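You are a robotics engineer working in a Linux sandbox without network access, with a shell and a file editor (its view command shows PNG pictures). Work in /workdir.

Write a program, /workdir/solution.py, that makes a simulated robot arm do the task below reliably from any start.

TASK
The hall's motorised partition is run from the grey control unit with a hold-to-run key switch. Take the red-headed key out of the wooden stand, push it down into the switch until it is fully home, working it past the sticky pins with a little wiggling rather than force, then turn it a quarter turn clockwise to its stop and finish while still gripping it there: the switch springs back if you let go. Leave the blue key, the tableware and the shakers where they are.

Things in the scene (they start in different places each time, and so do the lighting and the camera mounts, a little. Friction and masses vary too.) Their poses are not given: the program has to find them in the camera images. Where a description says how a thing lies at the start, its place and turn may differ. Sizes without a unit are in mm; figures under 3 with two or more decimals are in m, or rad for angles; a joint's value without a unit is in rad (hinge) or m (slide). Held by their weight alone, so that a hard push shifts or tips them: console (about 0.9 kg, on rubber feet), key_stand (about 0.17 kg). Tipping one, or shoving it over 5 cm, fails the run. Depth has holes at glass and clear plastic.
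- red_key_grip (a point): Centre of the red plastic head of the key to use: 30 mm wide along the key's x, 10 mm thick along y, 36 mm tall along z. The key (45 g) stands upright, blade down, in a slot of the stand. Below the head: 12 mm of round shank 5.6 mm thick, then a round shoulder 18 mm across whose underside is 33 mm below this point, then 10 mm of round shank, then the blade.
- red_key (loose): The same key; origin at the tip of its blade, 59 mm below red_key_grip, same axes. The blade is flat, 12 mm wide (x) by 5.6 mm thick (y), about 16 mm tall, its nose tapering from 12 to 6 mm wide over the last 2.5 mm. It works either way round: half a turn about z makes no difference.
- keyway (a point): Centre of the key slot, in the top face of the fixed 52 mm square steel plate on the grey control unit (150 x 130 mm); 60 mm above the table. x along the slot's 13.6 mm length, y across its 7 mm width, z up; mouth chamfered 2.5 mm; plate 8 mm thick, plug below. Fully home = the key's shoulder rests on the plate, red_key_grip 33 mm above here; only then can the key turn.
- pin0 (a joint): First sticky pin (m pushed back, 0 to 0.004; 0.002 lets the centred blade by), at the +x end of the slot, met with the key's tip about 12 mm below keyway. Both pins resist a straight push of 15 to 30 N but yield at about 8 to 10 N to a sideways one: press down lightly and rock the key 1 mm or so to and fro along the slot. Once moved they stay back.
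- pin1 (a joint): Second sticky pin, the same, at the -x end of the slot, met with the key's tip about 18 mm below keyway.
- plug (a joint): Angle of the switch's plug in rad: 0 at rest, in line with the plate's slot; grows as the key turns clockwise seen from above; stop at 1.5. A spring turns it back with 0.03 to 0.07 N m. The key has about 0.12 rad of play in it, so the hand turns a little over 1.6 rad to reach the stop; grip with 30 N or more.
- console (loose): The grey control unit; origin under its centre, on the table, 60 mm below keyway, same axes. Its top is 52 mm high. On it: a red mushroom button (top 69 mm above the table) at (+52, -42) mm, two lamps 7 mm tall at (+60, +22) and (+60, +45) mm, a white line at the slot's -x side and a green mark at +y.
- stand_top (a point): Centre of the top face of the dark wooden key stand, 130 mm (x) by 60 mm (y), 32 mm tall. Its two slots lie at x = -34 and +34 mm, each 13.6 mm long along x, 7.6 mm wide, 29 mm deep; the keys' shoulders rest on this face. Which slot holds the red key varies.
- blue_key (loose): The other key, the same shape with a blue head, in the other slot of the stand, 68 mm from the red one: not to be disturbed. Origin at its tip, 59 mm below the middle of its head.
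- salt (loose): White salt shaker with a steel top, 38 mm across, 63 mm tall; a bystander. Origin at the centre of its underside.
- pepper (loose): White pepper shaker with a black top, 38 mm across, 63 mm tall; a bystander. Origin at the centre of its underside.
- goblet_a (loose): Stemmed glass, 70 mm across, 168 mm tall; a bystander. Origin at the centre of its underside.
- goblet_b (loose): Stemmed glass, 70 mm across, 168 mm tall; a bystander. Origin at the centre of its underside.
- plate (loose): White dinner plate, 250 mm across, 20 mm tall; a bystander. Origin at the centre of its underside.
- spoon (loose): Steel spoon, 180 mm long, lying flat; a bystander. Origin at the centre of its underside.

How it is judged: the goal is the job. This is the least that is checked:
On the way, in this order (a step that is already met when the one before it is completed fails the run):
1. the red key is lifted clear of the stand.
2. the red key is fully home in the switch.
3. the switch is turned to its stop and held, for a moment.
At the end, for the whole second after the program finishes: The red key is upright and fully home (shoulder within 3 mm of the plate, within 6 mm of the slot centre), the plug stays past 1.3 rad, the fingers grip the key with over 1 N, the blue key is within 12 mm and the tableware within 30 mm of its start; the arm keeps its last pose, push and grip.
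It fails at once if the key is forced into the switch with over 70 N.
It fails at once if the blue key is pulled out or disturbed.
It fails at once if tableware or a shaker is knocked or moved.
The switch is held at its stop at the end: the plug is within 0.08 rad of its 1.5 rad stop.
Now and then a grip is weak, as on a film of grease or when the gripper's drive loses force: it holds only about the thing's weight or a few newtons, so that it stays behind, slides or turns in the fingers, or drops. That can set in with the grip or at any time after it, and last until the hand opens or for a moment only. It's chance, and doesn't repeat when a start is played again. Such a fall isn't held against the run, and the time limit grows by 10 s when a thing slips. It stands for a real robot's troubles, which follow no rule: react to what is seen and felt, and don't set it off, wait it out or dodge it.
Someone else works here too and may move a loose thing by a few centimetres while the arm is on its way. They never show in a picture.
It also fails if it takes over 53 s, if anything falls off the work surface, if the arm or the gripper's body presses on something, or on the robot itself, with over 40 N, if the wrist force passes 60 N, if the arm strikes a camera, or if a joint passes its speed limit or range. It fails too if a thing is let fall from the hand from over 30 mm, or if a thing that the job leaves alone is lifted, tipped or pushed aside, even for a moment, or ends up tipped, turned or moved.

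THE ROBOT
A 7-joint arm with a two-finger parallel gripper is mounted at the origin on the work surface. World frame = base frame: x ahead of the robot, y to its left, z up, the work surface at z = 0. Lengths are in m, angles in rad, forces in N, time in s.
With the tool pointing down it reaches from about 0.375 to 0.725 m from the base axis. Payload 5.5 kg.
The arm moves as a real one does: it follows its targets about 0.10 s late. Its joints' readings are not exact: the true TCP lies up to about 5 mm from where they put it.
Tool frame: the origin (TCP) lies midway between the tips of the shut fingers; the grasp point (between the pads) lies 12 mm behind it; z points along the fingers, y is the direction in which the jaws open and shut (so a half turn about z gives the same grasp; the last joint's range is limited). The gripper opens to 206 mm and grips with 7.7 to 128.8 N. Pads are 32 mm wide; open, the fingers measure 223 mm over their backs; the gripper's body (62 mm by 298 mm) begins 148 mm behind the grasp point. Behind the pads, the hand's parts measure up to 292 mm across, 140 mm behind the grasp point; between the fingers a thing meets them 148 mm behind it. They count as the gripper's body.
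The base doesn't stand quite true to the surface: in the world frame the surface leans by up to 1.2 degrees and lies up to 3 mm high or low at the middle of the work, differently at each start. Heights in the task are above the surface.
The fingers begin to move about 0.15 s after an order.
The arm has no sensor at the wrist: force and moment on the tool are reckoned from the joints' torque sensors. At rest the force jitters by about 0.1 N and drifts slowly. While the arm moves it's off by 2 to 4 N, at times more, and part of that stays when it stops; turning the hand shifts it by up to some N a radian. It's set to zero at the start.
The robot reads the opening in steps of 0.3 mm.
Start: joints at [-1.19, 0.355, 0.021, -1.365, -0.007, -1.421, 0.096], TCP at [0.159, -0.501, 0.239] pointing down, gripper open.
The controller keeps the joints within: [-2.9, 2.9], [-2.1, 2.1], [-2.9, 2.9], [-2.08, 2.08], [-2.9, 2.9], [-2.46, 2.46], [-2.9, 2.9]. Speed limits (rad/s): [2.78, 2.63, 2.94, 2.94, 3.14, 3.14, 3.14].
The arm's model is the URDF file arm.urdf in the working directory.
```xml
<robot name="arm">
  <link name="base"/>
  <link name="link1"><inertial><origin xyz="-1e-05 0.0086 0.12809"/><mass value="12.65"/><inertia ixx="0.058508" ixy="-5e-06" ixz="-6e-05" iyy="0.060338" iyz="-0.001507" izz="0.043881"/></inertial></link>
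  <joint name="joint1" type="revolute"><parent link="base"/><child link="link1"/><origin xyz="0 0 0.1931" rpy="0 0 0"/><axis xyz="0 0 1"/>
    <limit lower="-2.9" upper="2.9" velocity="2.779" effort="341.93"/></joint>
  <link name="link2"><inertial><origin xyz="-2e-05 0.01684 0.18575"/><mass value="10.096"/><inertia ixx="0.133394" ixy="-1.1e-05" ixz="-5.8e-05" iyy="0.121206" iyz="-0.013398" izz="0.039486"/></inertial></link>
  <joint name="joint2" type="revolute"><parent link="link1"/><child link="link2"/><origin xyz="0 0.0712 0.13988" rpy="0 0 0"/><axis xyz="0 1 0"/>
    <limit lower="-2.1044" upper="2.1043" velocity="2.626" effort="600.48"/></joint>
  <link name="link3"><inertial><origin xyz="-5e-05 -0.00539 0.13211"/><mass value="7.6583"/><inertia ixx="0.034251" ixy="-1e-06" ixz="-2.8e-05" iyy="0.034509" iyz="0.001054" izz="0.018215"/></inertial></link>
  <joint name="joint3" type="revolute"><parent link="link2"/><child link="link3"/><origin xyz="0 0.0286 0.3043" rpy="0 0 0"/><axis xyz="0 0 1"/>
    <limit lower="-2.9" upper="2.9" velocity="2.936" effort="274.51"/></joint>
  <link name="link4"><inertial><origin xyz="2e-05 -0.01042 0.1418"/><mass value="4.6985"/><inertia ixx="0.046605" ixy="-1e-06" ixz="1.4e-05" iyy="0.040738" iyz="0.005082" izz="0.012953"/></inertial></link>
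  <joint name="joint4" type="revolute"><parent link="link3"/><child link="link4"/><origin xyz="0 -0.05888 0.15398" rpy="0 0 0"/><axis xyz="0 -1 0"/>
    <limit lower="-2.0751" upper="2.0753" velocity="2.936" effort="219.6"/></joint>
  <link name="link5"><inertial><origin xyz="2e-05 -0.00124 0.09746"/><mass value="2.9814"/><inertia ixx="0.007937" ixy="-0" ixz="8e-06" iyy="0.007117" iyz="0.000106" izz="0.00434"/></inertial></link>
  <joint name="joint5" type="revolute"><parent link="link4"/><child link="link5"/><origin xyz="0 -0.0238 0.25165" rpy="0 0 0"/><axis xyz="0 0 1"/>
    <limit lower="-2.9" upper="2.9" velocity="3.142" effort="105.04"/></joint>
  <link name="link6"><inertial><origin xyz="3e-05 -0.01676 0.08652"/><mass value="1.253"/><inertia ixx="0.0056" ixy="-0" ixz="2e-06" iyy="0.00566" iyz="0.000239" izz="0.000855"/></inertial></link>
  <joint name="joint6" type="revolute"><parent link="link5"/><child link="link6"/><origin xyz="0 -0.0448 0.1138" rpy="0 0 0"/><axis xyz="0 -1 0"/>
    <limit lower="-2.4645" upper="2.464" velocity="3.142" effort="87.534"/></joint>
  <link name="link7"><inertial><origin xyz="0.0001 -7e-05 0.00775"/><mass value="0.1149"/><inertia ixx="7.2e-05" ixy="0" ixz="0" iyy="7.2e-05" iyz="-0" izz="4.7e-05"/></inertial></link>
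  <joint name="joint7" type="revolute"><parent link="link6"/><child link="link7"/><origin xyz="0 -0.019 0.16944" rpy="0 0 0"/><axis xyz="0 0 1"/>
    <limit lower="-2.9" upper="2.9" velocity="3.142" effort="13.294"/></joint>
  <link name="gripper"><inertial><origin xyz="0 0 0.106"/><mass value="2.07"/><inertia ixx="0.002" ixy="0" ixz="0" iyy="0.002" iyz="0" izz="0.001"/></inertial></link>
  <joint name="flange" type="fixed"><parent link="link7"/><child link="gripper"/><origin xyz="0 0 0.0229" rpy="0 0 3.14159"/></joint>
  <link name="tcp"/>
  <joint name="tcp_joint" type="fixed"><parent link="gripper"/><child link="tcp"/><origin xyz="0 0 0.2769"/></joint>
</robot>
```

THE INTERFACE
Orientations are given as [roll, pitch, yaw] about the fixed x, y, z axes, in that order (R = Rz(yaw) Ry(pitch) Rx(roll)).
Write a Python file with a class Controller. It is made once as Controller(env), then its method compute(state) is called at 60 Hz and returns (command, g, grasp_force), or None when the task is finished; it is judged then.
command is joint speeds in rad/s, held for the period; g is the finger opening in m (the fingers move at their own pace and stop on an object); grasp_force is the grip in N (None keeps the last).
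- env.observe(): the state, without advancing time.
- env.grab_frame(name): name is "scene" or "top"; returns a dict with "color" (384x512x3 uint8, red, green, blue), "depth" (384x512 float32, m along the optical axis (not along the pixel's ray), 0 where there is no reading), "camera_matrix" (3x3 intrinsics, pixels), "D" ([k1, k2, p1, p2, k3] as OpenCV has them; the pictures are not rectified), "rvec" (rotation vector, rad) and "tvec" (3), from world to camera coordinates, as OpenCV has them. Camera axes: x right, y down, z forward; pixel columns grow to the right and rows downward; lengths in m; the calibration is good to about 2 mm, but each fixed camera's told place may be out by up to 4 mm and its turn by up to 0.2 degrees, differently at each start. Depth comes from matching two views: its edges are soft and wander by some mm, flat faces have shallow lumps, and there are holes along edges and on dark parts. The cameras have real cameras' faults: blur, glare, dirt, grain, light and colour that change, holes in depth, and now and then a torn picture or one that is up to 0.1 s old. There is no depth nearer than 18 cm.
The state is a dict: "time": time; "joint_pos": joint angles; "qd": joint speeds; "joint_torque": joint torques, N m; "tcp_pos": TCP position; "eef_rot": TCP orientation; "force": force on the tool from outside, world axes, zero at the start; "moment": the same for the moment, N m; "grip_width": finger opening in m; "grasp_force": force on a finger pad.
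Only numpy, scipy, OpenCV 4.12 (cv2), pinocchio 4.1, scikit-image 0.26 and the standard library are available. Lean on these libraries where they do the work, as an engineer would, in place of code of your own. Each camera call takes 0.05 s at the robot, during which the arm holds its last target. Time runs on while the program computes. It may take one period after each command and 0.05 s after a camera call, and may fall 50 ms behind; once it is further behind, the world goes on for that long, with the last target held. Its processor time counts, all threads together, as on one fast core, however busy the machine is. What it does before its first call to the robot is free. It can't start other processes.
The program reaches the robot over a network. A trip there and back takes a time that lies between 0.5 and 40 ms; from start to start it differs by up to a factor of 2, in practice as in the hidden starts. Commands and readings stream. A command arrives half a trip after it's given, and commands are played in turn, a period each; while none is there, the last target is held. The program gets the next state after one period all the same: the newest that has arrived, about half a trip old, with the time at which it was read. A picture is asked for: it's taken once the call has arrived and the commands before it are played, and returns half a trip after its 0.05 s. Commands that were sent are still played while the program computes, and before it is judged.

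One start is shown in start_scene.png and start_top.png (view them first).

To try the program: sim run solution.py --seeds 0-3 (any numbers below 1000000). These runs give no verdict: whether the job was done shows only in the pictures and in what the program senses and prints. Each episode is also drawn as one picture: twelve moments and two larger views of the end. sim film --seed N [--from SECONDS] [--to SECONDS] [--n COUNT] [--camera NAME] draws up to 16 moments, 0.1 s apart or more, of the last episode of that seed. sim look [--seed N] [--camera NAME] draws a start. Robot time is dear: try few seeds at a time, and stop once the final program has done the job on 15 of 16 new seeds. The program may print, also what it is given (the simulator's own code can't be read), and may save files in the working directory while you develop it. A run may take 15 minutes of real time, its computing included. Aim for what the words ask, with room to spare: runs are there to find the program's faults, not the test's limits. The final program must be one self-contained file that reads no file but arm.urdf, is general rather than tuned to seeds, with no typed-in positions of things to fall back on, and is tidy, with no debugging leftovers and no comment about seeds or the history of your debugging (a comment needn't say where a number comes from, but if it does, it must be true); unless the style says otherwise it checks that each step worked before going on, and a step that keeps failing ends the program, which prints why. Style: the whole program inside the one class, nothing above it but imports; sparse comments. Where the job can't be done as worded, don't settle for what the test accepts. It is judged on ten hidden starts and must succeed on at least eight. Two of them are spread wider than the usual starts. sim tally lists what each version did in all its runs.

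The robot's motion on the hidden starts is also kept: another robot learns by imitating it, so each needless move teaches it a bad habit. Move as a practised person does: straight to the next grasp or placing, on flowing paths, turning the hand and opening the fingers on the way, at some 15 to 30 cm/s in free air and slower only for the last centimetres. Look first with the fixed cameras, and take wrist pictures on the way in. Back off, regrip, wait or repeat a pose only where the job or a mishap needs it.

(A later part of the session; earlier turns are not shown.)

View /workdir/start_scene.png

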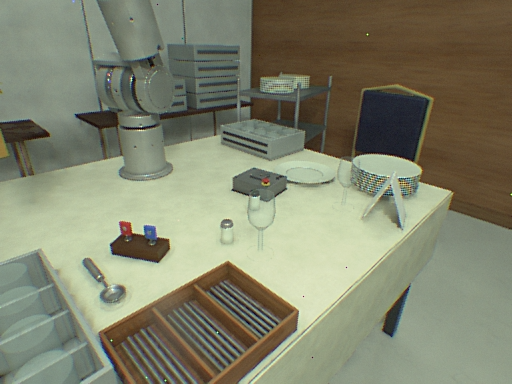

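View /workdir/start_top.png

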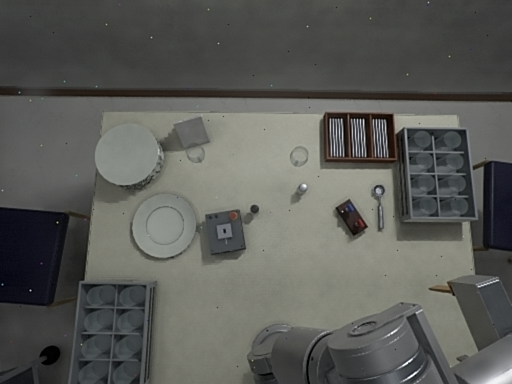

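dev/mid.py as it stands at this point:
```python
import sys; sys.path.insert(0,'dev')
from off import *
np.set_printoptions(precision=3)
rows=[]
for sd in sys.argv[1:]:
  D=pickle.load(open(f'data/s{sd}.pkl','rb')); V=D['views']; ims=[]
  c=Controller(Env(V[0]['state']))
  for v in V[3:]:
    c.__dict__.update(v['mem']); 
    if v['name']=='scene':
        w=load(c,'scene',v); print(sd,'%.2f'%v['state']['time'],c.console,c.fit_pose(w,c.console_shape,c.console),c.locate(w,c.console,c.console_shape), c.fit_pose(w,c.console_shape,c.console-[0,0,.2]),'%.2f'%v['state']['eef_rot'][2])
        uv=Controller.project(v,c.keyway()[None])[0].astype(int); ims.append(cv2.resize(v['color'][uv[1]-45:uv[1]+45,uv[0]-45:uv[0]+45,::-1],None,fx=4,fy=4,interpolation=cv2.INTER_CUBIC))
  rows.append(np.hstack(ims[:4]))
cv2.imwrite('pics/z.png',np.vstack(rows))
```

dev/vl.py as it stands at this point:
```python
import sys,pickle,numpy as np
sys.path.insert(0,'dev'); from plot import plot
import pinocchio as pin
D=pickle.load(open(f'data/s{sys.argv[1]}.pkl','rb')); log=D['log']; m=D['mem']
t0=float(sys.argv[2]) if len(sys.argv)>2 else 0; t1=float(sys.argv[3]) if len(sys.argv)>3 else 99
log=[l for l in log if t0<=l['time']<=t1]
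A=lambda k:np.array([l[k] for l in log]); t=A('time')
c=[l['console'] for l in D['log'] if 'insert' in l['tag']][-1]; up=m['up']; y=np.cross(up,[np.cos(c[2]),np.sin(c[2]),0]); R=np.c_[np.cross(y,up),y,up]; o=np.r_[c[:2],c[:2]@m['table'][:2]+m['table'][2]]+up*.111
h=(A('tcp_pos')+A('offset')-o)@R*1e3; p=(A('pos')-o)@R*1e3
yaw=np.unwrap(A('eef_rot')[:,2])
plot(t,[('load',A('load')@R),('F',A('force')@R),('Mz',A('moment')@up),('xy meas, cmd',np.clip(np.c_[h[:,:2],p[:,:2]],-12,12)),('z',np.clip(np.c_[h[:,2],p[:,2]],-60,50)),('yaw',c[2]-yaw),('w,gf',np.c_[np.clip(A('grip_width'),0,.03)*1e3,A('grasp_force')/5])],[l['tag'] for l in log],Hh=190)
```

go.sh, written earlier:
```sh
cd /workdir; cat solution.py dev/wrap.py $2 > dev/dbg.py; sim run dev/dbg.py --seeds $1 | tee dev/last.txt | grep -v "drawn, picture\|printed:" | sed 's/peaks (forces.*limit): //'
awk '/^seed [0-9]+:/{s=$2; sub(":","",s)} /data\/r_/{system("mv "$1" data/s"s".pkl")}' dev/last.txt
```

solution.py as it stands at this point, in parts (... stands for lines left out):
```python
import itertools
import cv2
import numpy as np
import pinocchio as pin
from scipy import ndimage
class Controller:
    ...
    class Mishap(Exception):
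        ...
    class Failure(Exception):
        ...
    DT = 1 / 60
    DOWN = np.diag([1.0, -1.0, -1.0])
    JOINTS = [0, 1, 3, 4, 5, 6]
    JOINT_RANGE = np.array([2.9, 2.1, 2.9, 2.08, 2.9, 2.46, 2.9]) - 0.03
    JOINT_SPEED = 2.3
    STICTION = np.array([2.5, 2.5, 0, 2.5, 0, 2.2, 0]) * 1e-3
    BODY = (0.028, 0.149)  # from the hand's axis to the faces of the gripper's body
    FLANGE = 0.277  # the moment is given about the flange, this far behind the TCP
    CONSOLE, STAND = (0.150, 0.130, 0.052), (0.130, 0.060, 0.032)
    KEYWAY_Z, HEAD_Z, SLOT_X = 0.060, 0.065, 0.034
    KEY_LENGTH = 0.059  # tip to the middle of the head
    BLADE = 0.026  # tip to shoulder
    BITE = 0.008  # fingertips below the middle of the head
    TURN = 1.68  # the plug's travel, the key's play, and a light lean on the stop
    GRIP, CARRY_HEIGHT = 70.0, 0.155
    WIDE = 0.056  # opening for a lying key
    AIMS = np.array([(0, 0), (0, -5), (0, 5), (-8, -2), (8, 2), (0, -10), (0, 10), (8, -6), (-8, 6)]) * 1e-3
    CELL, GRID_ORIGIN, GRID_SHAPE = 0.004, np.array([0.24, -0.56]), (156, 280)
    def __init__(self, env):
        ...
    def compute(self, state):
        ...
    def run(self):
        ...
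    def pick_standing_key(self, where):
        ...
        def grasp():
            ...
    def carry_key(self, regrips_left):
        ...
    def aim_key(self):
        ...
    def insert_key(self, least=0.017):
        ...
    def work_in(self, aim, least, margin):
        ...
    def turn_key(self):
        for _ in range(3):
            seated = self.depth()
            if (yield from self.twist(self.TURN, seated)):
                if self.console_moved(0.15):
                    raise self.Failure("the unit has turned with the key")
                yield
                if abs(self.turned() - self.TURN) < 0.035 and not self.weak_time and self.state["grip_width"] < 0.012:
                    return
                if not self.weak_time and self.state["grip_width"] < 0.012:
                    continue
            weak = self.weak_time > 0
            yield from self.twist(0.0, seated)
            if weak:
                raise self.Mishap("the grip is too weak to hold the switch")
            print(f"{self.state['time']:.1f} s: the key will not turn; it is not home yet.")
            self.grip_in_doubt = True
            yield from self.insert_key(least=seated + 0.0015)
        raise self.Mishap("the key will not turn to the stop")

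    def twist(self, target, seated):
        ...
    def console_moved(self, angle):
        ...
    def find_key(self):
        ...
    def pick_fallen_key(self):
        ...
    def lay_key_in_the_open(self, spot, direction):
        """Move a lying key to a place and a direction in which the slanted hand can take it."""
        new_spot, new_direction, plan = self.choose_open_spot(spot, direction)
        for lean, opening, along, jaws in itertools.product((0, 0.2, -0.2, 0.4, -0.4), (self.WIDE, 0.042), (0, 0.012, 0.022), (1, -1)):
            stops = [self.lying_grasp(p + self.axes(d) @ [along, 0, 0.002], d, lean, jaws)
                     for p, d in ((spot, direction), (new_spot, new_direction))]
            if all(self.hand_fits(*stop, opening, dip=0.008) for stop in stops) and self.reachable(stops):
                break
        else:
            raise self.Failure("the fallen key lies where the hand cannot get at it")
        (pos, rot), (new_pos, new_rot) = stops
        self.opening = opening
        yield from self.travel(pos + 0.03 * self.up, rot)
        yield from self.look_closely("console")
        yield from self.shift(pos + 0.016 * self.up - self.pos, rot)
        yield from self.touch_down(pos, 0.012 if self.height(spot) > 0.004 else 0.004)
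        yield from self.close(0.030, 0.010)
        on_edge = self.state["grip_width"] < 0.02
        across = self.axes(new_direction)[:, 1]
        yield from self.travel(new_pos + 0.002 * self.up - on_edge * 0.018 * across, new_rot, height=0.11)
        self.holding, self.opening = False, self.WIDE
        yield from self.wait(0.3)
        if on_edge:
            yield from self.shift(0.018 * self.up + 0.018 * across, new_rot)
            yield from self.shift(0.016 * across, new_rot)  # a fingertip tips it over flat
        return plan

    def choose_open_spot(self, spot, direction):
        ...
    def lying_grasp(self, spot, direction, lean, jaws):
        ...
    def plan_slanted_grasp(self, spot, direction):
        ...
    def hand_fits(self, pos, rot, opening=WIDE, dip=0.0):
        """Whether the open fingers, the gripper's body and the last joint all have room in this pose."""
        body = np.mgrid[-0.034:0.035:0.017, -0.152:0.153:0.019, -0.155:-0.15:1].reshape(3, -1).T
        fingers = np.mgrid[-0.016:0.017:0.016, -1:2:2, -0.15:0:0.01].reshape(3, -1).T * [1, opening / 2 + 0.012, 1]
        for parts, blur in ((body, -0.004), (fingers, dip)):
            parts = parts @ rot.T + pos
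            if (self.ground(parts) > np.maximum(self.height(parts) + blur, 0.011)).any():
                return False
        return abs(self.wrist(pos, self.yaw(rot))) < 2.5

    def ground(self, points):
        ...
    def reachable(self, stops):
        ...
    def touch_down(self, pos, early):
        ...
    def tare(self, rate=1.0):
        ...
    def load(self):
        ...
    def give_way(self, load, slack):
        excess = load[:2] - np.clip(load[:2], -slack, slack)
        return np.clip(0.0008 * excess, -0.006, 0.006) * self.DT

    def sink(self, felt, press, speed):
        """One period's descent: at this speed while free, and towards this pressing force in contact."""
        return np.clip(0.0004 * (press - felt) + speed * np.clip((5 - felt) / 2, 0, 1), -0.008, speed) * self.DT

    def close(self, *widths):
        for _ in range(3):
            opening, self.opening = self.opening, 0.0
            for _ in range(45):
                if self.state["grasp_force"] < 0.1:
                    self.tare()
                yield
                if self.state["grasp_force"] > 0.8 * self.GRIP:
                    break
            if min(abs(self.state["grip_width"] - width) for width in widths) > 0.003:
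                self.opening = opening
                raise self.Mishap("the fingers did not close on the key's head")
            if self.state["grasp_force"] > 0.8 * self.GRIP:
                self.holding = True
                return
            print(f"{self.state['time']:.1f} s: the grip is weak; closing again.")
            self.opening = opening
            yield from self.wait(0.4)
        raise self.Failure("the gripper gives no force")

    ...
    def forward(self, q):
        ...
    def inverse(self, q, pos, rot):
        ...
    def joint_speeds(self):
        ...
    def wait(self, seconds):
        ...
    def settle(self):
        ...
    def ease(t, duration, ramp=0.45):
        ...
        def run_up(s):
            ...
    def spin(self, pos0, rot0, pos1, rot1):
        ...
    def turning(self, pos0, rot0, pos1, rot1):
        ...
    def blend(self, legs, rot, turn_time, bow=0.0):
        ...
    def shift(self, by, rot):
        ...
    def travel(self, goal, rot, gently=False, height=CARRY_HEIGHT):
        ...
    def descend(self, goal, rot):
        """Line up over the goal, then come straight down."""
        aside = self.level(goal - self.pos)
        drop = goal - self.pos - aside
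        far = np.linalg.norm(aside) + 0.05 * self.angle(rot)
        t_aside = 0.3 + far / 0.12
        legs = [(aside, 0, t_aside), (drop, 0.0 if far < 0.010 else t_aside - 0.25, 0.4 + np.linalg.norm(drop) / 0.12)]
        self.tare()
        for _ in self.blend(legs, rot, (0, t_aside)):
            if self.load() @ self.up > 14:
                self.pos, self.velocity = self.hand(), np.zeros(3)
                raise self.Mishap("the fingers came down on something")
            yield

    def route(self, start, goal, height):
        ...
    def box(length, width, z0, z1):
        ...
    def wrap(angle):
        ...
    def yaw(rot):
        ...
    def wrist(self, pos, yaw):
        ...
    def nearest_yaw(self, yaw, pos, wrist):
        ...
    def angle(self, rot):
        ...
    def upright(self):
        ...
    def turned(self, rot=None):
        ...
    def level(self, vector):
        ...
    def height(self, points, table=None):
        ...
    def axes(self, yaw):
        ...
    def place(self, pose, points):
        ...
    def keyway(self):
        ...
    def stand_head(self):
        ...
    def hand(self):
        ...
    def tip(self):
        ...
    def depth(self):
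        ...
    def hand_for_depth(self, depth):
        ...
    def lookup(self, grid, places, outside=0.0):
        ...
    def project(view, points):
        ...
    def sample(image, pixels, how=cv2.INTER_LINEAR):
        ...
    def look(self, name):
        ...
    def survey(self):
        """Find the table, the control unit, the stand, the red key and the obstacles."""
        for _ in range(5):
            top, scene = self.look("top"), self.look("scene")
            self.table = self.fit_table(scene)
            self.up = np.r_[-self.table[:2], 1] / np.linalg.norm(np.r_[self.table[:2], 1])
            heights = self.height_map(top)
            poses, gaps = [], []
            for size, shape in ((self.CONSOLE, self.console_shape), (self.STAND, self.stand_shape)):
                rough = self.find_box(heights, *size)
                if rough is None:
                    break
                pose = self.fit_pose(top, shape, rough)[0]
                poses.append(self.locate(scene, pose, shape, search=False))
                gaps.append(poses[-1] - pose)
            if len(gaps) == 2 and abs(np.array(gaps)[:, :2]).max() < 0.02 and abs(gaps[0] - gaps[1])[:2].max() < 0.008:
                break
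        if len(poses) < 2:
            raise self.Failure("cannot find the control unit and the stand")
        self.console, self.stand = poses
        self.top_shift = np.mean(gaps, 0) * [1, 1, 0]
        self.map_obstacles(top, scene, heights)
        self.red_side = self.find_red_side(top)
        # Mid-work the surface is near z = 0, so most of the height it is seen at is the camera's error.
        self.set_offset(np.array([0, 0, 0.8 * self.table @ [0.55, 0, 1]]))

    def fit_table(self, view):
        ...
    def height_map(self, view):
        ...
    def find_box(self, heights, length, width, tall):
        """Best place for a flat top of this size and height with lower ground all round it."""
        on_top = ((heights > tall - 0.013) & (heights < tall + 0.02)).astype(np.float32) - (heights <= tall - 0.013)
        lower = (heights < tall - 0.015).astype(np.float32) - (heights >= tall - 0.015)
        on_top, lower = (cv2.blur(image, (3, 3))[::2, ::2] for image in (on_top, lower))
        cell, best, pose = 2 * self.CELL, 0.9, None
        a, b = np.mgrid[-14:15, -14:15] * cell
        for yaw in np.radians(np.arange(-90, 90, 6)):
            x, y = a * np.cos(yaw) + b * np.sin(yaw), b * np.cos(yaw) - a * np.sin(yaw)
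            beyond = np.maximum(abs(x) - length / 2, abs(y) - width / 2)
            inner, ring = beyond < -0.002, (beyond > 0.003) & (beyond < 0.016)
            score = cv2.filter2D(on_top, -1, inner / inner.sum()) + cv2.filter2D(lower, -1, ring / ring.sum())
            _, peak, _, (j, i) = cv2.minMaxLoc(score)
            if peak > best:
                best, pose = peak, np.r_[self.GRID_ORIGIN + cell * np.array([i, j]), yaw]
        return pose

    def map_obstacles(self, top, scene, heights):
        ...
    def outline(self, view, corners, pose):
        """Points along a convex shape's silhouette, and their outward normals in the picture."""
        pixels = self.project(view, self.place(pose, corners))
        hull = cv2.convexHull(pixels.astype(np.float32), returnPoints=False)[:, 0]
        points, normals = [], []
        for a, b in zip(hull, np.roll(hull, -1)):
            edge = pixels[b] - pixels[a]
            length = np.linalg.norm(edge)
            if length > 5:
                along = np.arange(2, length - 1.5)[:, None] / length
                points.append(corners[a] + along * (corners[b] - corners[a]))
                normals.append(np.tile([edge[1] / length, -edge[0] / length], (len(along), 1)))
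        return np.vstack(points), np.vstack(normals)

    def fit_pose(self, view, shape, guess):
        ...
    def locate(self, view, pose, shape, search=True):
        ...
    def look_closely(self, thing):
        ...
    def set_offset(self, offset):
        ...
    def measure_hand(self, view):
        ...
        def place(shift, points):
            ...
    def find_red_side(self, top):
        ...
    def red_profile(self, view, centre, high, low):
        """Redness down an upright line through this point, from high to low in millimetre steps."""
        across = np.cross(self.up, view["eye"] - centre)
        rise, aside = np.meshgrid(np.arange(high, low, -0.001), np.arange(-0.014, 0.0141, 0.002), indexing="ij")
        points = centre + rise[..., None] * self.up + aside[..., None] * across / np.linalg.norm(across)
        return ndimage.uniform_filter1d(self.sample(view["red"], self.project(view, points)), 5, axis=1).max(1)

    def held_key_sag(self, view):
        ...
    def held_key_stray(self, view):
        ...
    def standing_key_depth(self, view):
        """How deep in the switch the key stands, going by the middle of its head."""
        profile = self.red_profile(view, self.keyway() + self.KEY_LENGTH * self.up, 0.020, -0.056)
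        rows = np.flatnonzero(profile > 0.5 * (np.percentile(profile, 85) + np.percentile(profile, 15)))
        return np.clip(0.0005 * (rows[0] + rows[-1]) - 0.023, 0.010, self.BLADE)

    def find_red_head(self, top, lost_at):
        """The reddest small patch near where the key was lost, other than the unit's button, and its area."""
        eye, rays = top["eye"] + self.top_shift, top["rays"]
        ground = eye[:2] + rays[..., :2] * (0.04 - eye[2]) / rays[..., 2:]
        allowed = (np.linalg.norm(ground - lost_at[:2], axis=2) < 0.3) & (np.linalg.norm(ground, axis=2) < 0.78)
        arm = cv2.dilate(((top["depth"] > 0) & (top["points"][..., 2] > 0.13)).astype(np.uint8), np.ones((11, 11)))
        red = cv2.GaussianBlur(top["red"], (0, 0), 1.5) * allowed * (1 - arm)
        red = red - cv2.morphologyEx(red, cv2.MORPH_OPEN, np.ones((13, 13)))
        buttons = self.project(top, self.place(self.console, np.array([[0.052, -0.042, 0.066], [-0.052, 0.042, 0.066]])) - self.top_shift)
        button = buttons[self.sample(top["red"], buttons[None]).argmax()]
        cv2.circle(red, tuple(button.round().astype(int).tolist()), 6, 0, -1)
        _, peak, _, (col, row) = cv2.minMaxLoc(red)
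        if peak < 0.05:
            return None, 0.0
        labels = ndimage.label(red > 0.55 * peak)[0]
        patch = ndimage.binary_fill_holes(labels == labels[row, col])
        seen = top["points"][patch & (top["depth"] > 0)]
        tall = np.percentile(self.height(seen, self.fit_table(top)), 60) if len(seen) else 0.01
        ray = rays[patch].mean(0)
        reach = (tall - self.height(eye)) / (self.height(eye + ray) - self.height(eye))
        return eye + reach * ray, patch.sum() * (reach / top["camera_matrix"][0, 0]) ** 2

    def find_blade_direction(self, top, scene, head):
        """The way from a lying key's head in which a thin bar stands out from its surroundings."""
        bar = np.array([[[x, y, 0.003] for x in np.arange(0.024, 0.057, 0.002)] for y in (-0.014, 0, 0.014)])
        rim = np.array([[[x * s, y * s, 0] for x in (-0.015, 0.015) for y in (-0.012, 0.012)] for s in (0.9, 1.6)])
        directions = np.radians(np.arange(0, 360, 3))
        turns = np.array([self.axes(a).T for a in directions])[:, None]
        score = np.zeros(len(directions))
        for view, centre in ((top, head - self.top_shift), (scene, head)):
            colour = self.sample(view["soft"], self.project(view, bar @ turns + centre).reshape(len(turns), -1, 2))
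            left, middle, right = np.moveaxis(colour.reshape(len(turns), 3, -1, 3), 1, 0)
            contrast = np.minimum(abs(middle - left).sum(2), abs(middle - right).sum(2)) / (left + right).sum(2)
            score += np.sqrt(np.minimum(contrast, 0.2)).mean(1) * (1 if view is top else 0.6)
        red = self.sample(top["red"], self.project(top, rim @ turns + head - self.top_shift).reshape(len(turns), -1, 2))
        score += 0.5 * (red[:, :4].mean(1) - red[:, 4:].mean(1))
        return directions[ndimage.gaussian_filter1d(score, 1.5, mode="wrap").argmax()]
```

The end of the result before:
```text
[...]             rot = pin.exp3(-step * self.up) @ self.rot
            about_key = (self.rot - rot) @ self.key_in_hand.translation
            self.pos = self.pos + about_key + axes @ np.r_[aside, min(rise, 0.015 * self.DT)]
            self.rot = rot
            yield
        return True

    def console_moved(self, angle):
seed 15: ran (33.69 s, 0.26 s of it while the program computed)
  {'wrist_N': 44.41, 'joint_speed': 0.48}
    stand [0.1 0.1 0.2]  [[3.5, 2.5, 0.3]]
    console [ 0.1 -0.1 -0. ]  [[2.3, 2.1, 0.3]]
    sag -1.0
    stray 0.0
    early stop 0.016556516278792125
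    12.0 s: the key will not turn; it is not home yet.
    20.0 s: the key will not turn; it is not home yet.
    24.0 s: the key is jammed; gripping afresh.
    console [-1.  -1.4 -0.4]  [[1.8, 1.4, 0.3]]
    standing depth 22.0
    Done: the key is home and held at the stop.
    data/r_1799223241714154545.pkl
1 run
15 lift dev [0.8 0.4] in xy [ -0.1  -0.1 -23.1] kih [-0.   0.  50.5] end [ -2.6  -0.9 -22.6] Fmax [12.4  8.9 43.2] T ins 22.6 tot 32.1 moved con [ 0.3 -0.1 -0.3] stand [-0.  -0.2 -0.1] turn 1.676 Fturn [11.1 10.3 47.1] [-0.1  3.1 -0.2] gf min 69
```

```bash
cd /workdir && python dev/mid.py 15; python dev/vl.py 15 10 33
```

View /workdir/pics/p.png

```text
15 7.14 [ 0.658  0.182 -0.472] (array([ 0.658,  0.182, -0.473]), np.float64(0.723404255319149)) [ 0.658  0.182 -0.473] (array([ 0.658,  0.182, -0.472]), np.float64(0.7163120567375887)) -0.47
15 10.86 [ 0.658  0.182 -0.473] (array([ 0.657,  0.181, -0.613]), np.float64(0.7391304347826086)) [ 0.657  0.181 -0.613] (array([ 0.657,  0.181, -0.614]), np.float64(0.7463768115942029)) -1.09
15 10.93 [ 0.658  0.182 -0.473] (array([ 0.657,  0.181, -0.676]), np.float64(0.7445255474452555)) [ 0.657  0.181 -0.676] (array([ 0.657,  0.181, -0.674]), np.float64(0.7591240875912408)) -1.12
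15 17.95 [ 0.657  0.181 -0.676] (array([ 0.657,  0.181, -0.862]), np.float64(0.6390977443609023)) [ 0.657  0.181 -0.862] (array([ 0.657,  0.18 , -0.864]), np.float64(0.6390977443609023)) -1.29
15 18.02 [ 0.657  0.181 -0.676] (array([ 0.657,  0.181, -0.861]), np.float64(0.6390977443609023)) [ 0.657  0.181 -0.861] (array([ 0.657,  0.18 , -0.863]), np.float64(0.6466165413533834)) -1.32
15 25.27 [ 0.657  0.181 -0.861] (array([ 0.656,  0.179, -0.868]), np.float64(0.7744360902255639)) [ 0.656  0.179 -0.868] (array([ 0.656,  0.179, -0.869]), np.float64(0.7669172932330827)) -0.86
15 28.10 [0.657 0.181 2.28 ] (array([0.656, 0.179, 2.273]), np.float64(0.7819548872180451)) [0.656 0.179 2.273] (array([0.656, 0.179, 2.276]), np.float64(0.7669172932330827)) 2.28
15 30.58 [0.656 0.179 2.273] (array([0.656, 0.179, 2.273]), np.float64(0.6992481203007519)) [0.656 0.179 2.273] (array([0.656, 0.179, 2.27 ]), np.float64(0.706766917293233)) 1.65
15 32.12 [0.656 0.179 2.273] (array([0.656, 0.179, 2.271]), np.float64(0.8421052631578947)) [0.656 0.179 2.271] (array([0.656, 0.179, 2.272]), np.float64(0.849624060150376)) 0.59
15 32.21 [0.656 0.179 2.271] (array([0.656, 0.179, 2.269]), np.float64(0.8421052631578947)) [0.656 0.179 2.269] (array([0.656, 0.179, 2.27 ]), np.float64(0.8421052631578947)) 0.59
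```

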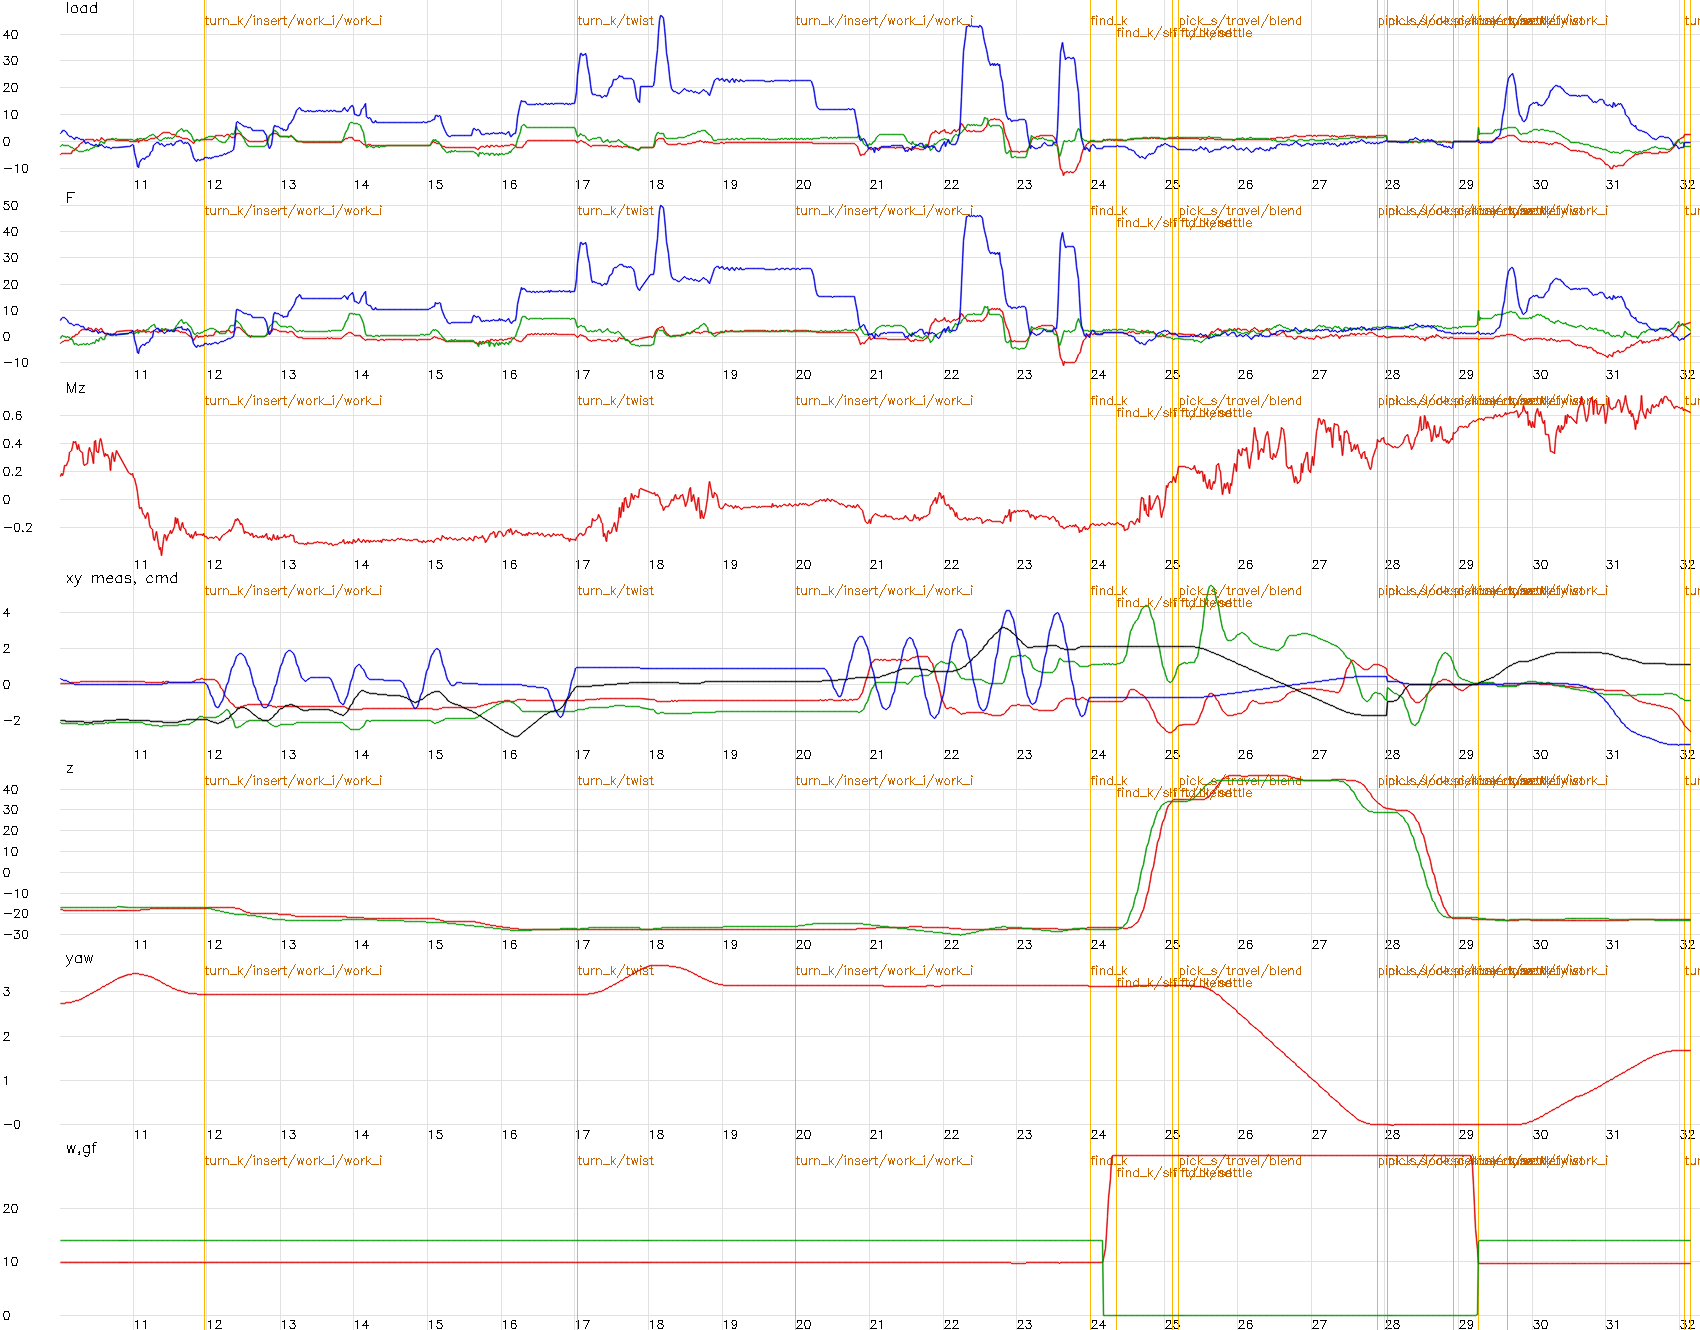

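```bash
cd /workdir && python - <<'E'
exec(open('dev/ed.py').read())
rep('''                if abs(self.turned() - self.TURN) < 0.035 and not self.weak_time and self.state["grip_width"] < 0.012:
                    return
                if not self.weak_time and self.state["grip_width"] < 0.012:
                    continue
            weak = self.weak_time > 0
            yield from self.twist(0.0, seated)
            if weak:
                raise self.Mishap("the grip is too weak to hold the switch")
            print(f"{self.state['time']:.1f} s: the key will not turn; it is not home yet.")
            self.grip_in_doubt = True
''','''                if self.firm_grip():
                    if abs(self.turned() - self.TURN) < 0.035:
                        return
                    continue
            firm = self.firm_grip()
            yield from self.twist(0.0, seated)
            if not firm:
                raise self.Mishap("the grip is too weak to hold the switch")
            print(f"{self.state['time']:.1f} s: the key will not turn; it is not home yet.")
            self.console, self.grip_in_doubt = self.locate(self.look("scene"), self.console, self.console_shape), True
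''')
rep('''    def close(self, *widths):''','''    def firm_grip(self):
        return not self.weak_time and self.state["grip_width"] < 0.012

    def close(self, *widths):''')
rep("- 0.023, 0.010, self.BLADE)","- 0.020, 0.010, self.BLADE)")
save()
E
python -m pyflakes solution.py 2>&1 | head; bash dev/go.sh 18-23; python dev/sum.py 18 19 20 21 22 23
```

```text
seed 18: ran (21.23 s, 0.23 s of it while the program computed)
  {'wrist_N': 37.43, 'joint_speed': 0.3}
    stand [0.1 0.1 0. ]  [[9.1, 4.3, -3.1], [8.9, 4.4, -3.6]]
    console [ 0.1  0.5 -0.4]  [[7.1, 0.2, -3.6], [7.3, 0.1, -3.6]]
    sag 0.0
    stray 0.8
    Done: the key is home and held at the stop.
    data/r_1799223294556014390.pkl
seed 19: ran (17.85 s, 0.57 s of it while the program computed)
  {'wrist_N': 25.44, 'joint_speed': 0.36}
    stand [ 0.   0.1 -0. ]  [[4.3, 3.1, 2.4]]
    console [ 0.1  0.  -0.2]  [[4.2, 3.1, 2.4]]
    sag 0.0
    stray -1.2
    Done: the key is home and held at the stop.
    data/r_1799223292086419594.pkl
seed 20: ran (17.1 s, 0.22 s of it while the program computed)
  {'wrist_N': 28.3, 'joint_speed': 0.3}
    stand [ 0.3 -0.1  0.1]  [[5.4, 1.5, -1.3]]
    console [ 0.  -0.3 -0.1]  [[4.1, 0.3, -1.3]]
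    sag -1.0
    stray 1.2
    Done: the key is home and held at the stop.
    data/r_1799223289023601053.pkl
seed 21: ran (17.27 s, 0.23 s of it while the program computed)
  {'wrist_N': 18.81, 'joint_speed': 0.31}
    stand [ 0.1 -0.  -0. ]  [[3.4, 3.4, 4.8]]
    console [-0.   0.3  0. ]  [[0.7, 1.8, 4.9]]
    sag 0.0
    stray 1.5
    Done: the key is home and held at the stop.
    data/r_1799223289122161824.pkl
seed 22: ran (17.62 s, 0.21 s of it while the program computed)
  {'wrist_N': 28.68, 'joint_speed': 0.3}
    stand [ 0.1  0.  -0.1]  [[3.5, 4.4, -1.6]]
    console [-0.1 -0.1  0. ]  [[3.2, 3.1, -1.6]]
    sag -1.0
    stray -0.6
    Done: the key is home and held at the stop.
    data/r_1799223312988419584.pkl
seed 23: ran (17.6 s, 0.21 s of it while the program computed)
  {'wrist_N': 19.88, 'joint_speed': 0.3}
    stand [-0.1  0.  -0. ]  [[3.3, 5.2, -0.1]]
    console [-0. -0.  0.]  [[1.3, 4.1, -0.1]]
    sag 2.0
    stray -0.3
    Done: the key is home and held at the stop.
    data/r_1799223312973722194.pkl
6 run
18 lift dev [1.3 0.5] in xy [ -0.6  -1.3 -27.5] kih [ 1.   0.  50.4] end [ -1.2  -1.5 -27.5] Fmax [ 8.   5.5 31.6] T ins 8.7 tot 19.7 moved con [-1.4  1.1  0.1] stand [ 0.6 -1.7  1.8] turn 1.689 Fturn [ 5.   6.5 42. ] [-2.   2.8 17.5] gf min 70
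19 lift dev [1.1 0.4] in xy [  2.6   0.6 -26. ] kih [-0.8 -0.  50.7] end [  2.6   1.8 -26.1] Fmax [ 6.8  5.9 16. ] T ins 5.7 tot 16.4 moved con [ 1.9 -0.8  0. ] stand [ 0.7 -1.2  1.2] turn 1.688 Fturn [ 5.2  8.4 26.8] [ 1.3 -0.6 22.3] gf min 70
20 lift dev [0.9 1.6] in xy [  1.    0.4 -25.7] kih [ 1.2 -0.  50.4] end [  1.3   2.  -25.6] Fmax [ 6.8  1.7 16.7] T ins 5.6 tot 15.6 moved con [3.2 0.3 0.1] stand [ 1.3 -1.2 -1.6] turn 1.686 Fturn [ 5.9 10.8 27.9] [3.  2.8 5.6] gf min 70
21 lift dev [1.3 0.7] in xy [ -0.2  -2.4 -27.9] kih [ 1.2 -0.  50.6] end [  1.1  -0.4 -27.6] Fmax [ 9.6  6.3 21.2] T ins 5.4 tot 15.8 moved con [ 0.5 -0.7 -0.1] stand [ 0.3 -0.6 -0.4] turn 1.685 Fturn [ 7.7  5.  21.6] [-1.5 -5.1  2.8] gf min 70
22 lift dev [0.7 1.1] in xy [  2.3  -0.9 -26.3] kih [-0.3 -0.  50.7] end [  3.4  -0.1 -26.4] Fmax [ 7.2  5.2 17. ] T ins 6.3 tot 16.1 moved con [2.8 0.5 0.3] stand [ 0.5 -0.4  0.7] turn 1.678 Fturn [ 7.8  6.  29.4] [ 2.1  1.3 23. ] gf min 70
23 lift dev [1.1 0.8] in xy [  0.6  -1.  -22.3] kih [-0.5 -0.  50.7] end [  0.9  -0.9 -22.2] Fmax [ 6.1  4.  19.5] T ins 6.5 tot 16.1 moved con [ 0.5  0.2 -0. ] stand [ 0.  -1.6  1.7] turn 1.672 Fturn [ 5.4  5.6 21. ] [ 5.1 -2.2 13.2] gf min 4
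```

```bash
cd /workdir && python - <<'E'
exec(open('dev/ed.py').read())
for d in ['"""Move a lying key to a place and a direction in which the slanted hand can take it."""',
 '"""Whether the open fingers, the gripper\'s body and the last joint all have room in this pose."""',
 '"""Line up over the goal, then come straight down."""',
 '"""Find the table, the control unit, the stand, the red key and the obstacles."""',
 '"""Points along a convex shape\'s silhouette, and their outward normals in the picture."""',
 '"""How deep in the switch the key stands, going by the middle of its head."""',
 '"""The way from a lying key\'s head in which a thin bar stands out from its surroundings."""',
 '"""Redness down an upright line through this point, from high to low in millimetre steps."""',
 '"""One period\'s descent: at this speed while free, and towards this pressing force in contact."""',
 '"""Best place for a flat top of this size and height with lower ground all round it."""']:
    rep('        '+d+'\n','')
rep('''        for lean, opening, along, jaws in itertools.product((0, 0.2, -0.2, 0.4, -0.4), (self.WIDE, 0.042), (0, 0.012, 0.022), (1, -1)):
''','''        grasps = itertools.product((0, 0.2, -0.2, 0.4, -0.4), (self.WIDE, 0.042), (0, 0.012, 0.022), (1, -1))
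        for lean, opening, along, jaws in grasps:
''')
rep('''        buttons = self.project(top, self.place(self.console, np.array([[0.052, -0.042, 0.066], [-0.052, 0.042, 0.066]])) - self.top_shift)
''','''        buttons = self.place(self.console, np.array([[0.052, -0.042, 0.066], [-0.052, 0.042, 0.066]]))
        buttons = self.project(top, buttons - self.top_shift)
''')
save()
E
awk 'length>130' solution.py; grep -n -i "seed\|debug\|todo" solution.py; grep -c '"""\|# ' solution.py; wc -l solution.py; md5sum solution.py; sim run solution.py --seeds 1000-1005
```

```text
58
1000 solution.py
5fcc9edab713d3a9ad2ab5aaa81f6a9e  solution.py
seed 1000: ran (18.02 s, 0.17 s of it while the program computed)
  peaks (forces smoothed over 0.04 s; joint_speed as a share of its limit): {'wrist_N': 20.89, 'joint_speed': 0.3}
  printed:
    Done: the key is home and held at the stop.
seed 1001: ran (18.17 s, 0.16 s of it while the program computed)
  peaks (forces smoothed over 0.04 s; joint_speed as a share of its limit): {'wrist_N': 26.03, 'joint_speed': 0.3}
  printed:
    Done: the key is home and held at the stop.
seed 1002: ran (16.99 s, 0.17 s of it while the program computed)
  peaks (forces smoothed over 0.04 s; joint_speed as a share of its limit): {'wrist_N': 20.58, 'joint_speed': 0.3}
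  printed:
    Done: the key is home and held at the stop.
seed 1003: ran (18.73 s, 0.16 s of it while the program computed)
  peaks (forces smoothed over 0.04 s; joint_speed as a share of its limit): {'wrist_N': 27.79, 'joint_speed': 0.37}
  printed:
    5.2 s: the grip failed with the key still in the stand; closing again.
    Done: the key is home and held at the stop.
seed 1004: ran (20.46 s, 0.15 s of it while the program computed)
  peaks (forces smoothed over 0.04 s; joint_speed as a share of its limit): {'wrist_N': 32.51, 'joint_speed': 0.3}
  printed:
    Done: the key is home and held at the stop.
seed 1005: ran (17.88 s, 0.14 s of it while the program computed)
  peaks (forces smoothed over 0.04 s; joint_speed as a share of its limit): {'wrist_N': 28.04, 'joint_speed': 0.3}
  printed:
    Done: the key is home and held at the stop.
seed 1000 drawn, picture: /workdir/pics/film_70_1000.png
seed 1001 drawn, picture: /workdir/pics/film_70_1001.png
seed 1002 drawn, picture: /workdir/pics/film_70_1002.png
seed 1003 drawn, picture: /workdir/pics/film_70_1003.png
seed 1004 drawn, picture: /workdir/pics/film_70_1004.png
seed 1005 drawn, picture: /workdir/pics/film_70_1005.png
6 run
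```

View /workdir/pics/film_70_1003.png

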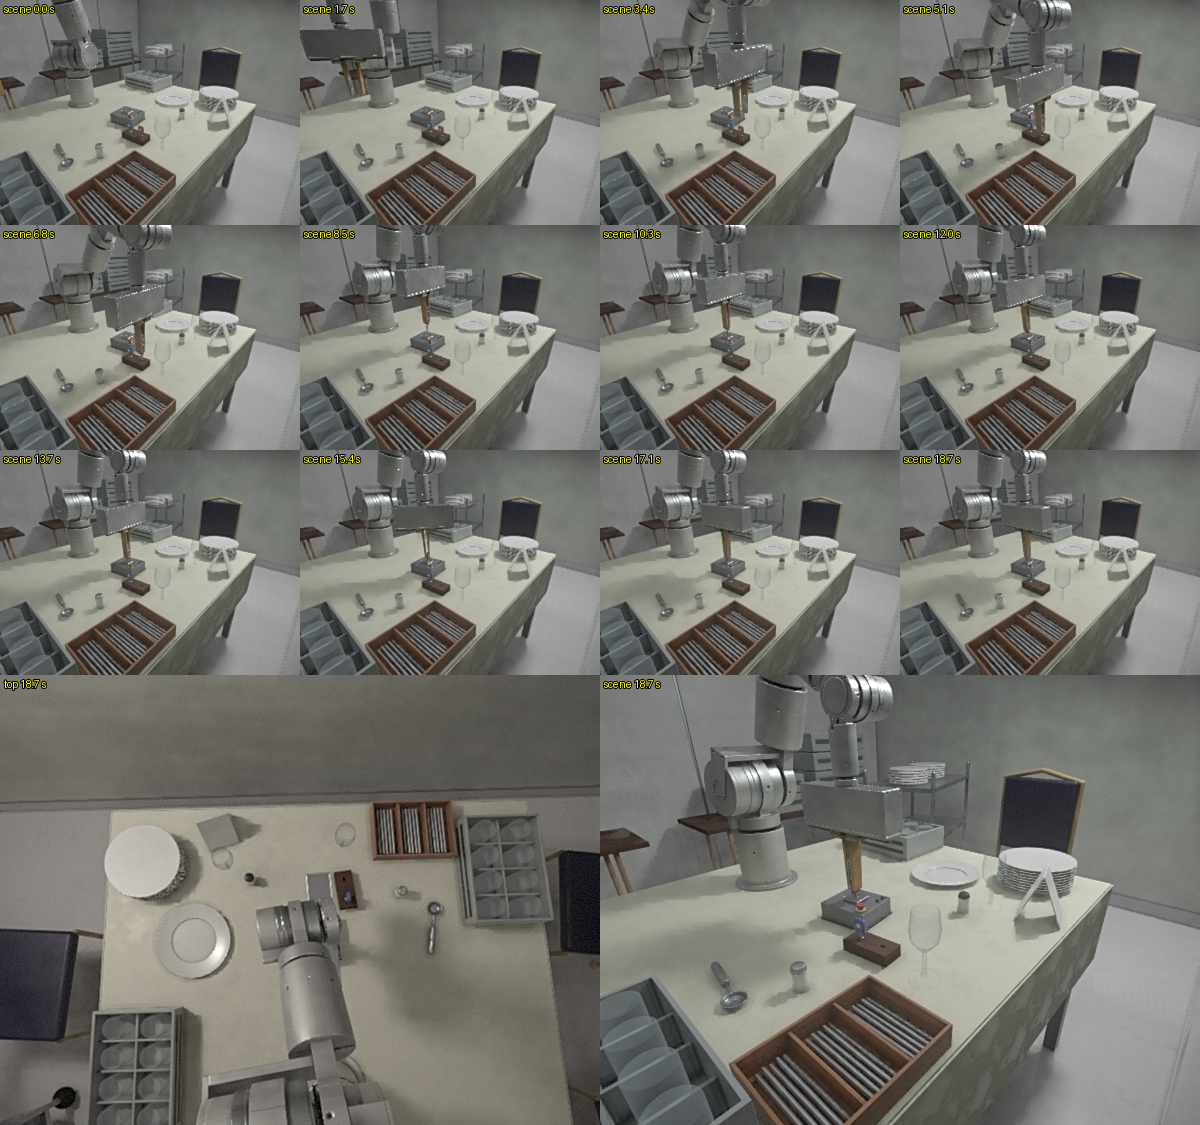

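```bash
cd /workdir && sim run solution.py --seeds 1006-1010 | grep -v "printed:\|drawn"
```

```text
seed 1006: ran (17.31 s, 0.16 s of it while the program computed)
  peaks (forces smoothed over 0.04 s; joint_speed as a share of its limit): {'wrist_N': 21.19, 'joint_speed': 0.3}
    Done: the key is home and held at the stop.
seed 1007: stopped at 63.00 s: out of time (63.0 s, 0.16 s of it while the program computed)
  peaks (forces smoothed over 0.04 s; joint_speed as a share of its limit): {'wrist_N': 50.29, 'joint_speed': 0.23}
    4.8 s: the grip failed with the key still in the stand; closing again.
    14.5 s: the key missed the slot.
    22.6 s: the key missed the slot.
    27.4 s: the key missed the slot.
    31.7 s: the key missed the slot.
    38.1 s: the key missed the slot.
    46.0 s: the key missed the slot.
    52.5 s: the key missed the slot.
    58.3 s: the key missed the slot.
seed 1008: ran (18.15 s, 0.17 s of it while the program computed)
  peaks (forces smoothed over 0.04 s; joint_speed as a share of its limit): {'wrist_N': 18.93, 'joint_speed': 0.3}
    Done: the key is home and held at the stop.
seed 1009: ran (16.16 s, 0.16 s of it while the program computed)
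  peaks (forces smoothed over 0.04 s; joint_speed as a share of its limit): {'wrist_N': 17.31, 'joint_speed': 0.31}
    Done: the key is home and held at the stop.
seed 1010: ran (18.04 s, 0.14 s of it while the program computed)
  peaks (forces smoothed over 0.04 s; joint_speed as a share of its limit): {'wrist_N': 27.8, 'joint_speed': 0.3}
    4.4 s: the grip failed with the key still in the stand; closing again.
    Done: the key is home and held at the stop.
5 run
```

```bash
cd /workdir && sim film --seed 1007 --from 3.6 --to 15 --n 16; ls pics/*1007*; cat dev/vv.py
```

```text
picture: /workdir/pics/part_3_1007.png
pics/film_75_1007.png
pics/part_3_1007.png
import sys; sys.path.insert(0,'dev')
from off import *
import pinocchio as pin
rows=[]
for sd in sys.argv[1:]:
    D=pickle.load(open(f'data/s{sd}.pkl','rb')); c=Controller(Env(D['views'][0]['state'])); col=[]
    V=[w for w in D['views'] if w['name']=='scene' and 'red_side' in w['mem']]
    for w,nx in list(zip(V,V[1:]+V[-1:]))[:6]:
        c.__dict__.update(nx['mem']); st=w['state']; v=w; off=c.offset
        R=pin.rpy.rpyToMatrix(st['eef_rot']); uv=c.project(v,st['tcp_pos']); o=(uv-[28,30]).astype(int)
        im=cv2.resize(w['color'][o[1]:o[1]+84,o[0]:o[0]+56,::-1],None,fx=6,fy=6,interpolation=cv2.INTER_CUBIC)
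        f=c.box(.032,.007,-.06,0); g=np.array([0,st['grip_width']/2+.0035,0])
        for q in c.project(v,np.vstack([np.vstack([f+g,f-g])@R.T+st['tcp_pos']+off,c.place(c.console,c.console_shape[:8]),c.keyway(),c.stand_head()])): cv2.circle(im,tuple(((q-o+.5)*6).astype(int)),2,(0,255,0))
        cv2.putText(im,'%s %.1f'%(sd,st['time']),(5,20),0,.7,(0,255,255),2); col.append(im)
    rows.append(np.hstack(col+[col[0]*0]*(6-len(col))))
cv2.imwrite('pics/z.png',np.vstack(rows))
```

View /workdir/pics/film_75_1007.png

```bash
cd /workdir && echo "LIMIT=25" > dev/lim.py; bash dev/go.sh 1007 dev/lim.py; python dev/vv.py 1007; python dev/vl.py 1007 3 25
```

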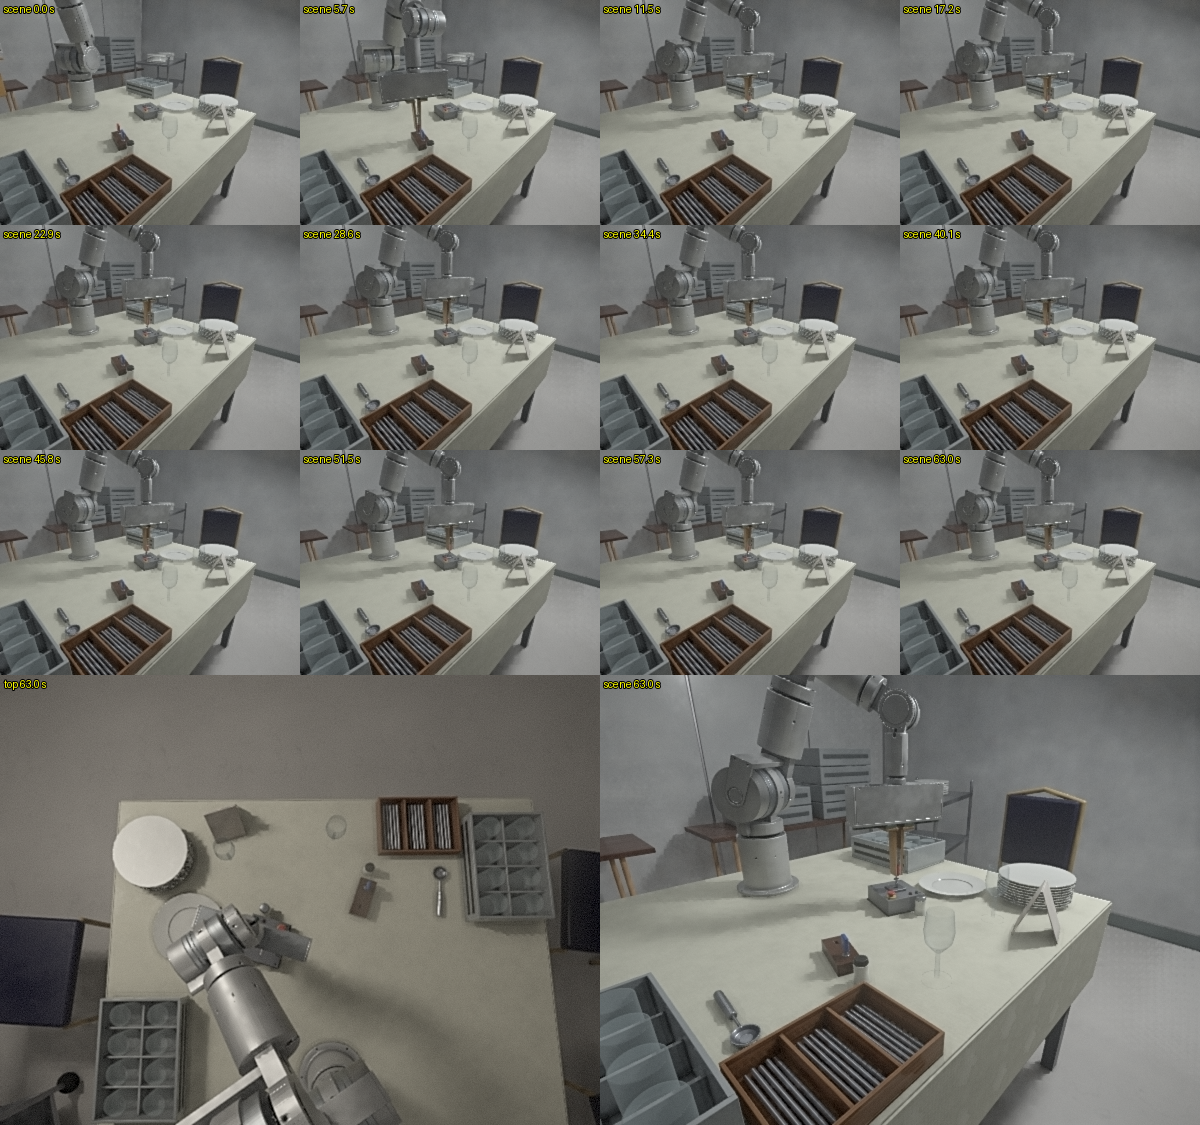

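```text
seed 1007: ran (18.24 s, 0.2 s of it while the program computed)
  {'wrist_N': 44.22, 'joint_speed': 0.3}
    stand [-0.1 -0.1 -0.2]  [[5.4, 4.3, -0.6]]
    console [-0.   0.1  0.1]  [[3.8, 3.4, -0.6]]
    sag 0.0
    stray -0.2
    Done: the key is home and held at the stop.
    data/r_1799223518193657048.pkl
1 run
```

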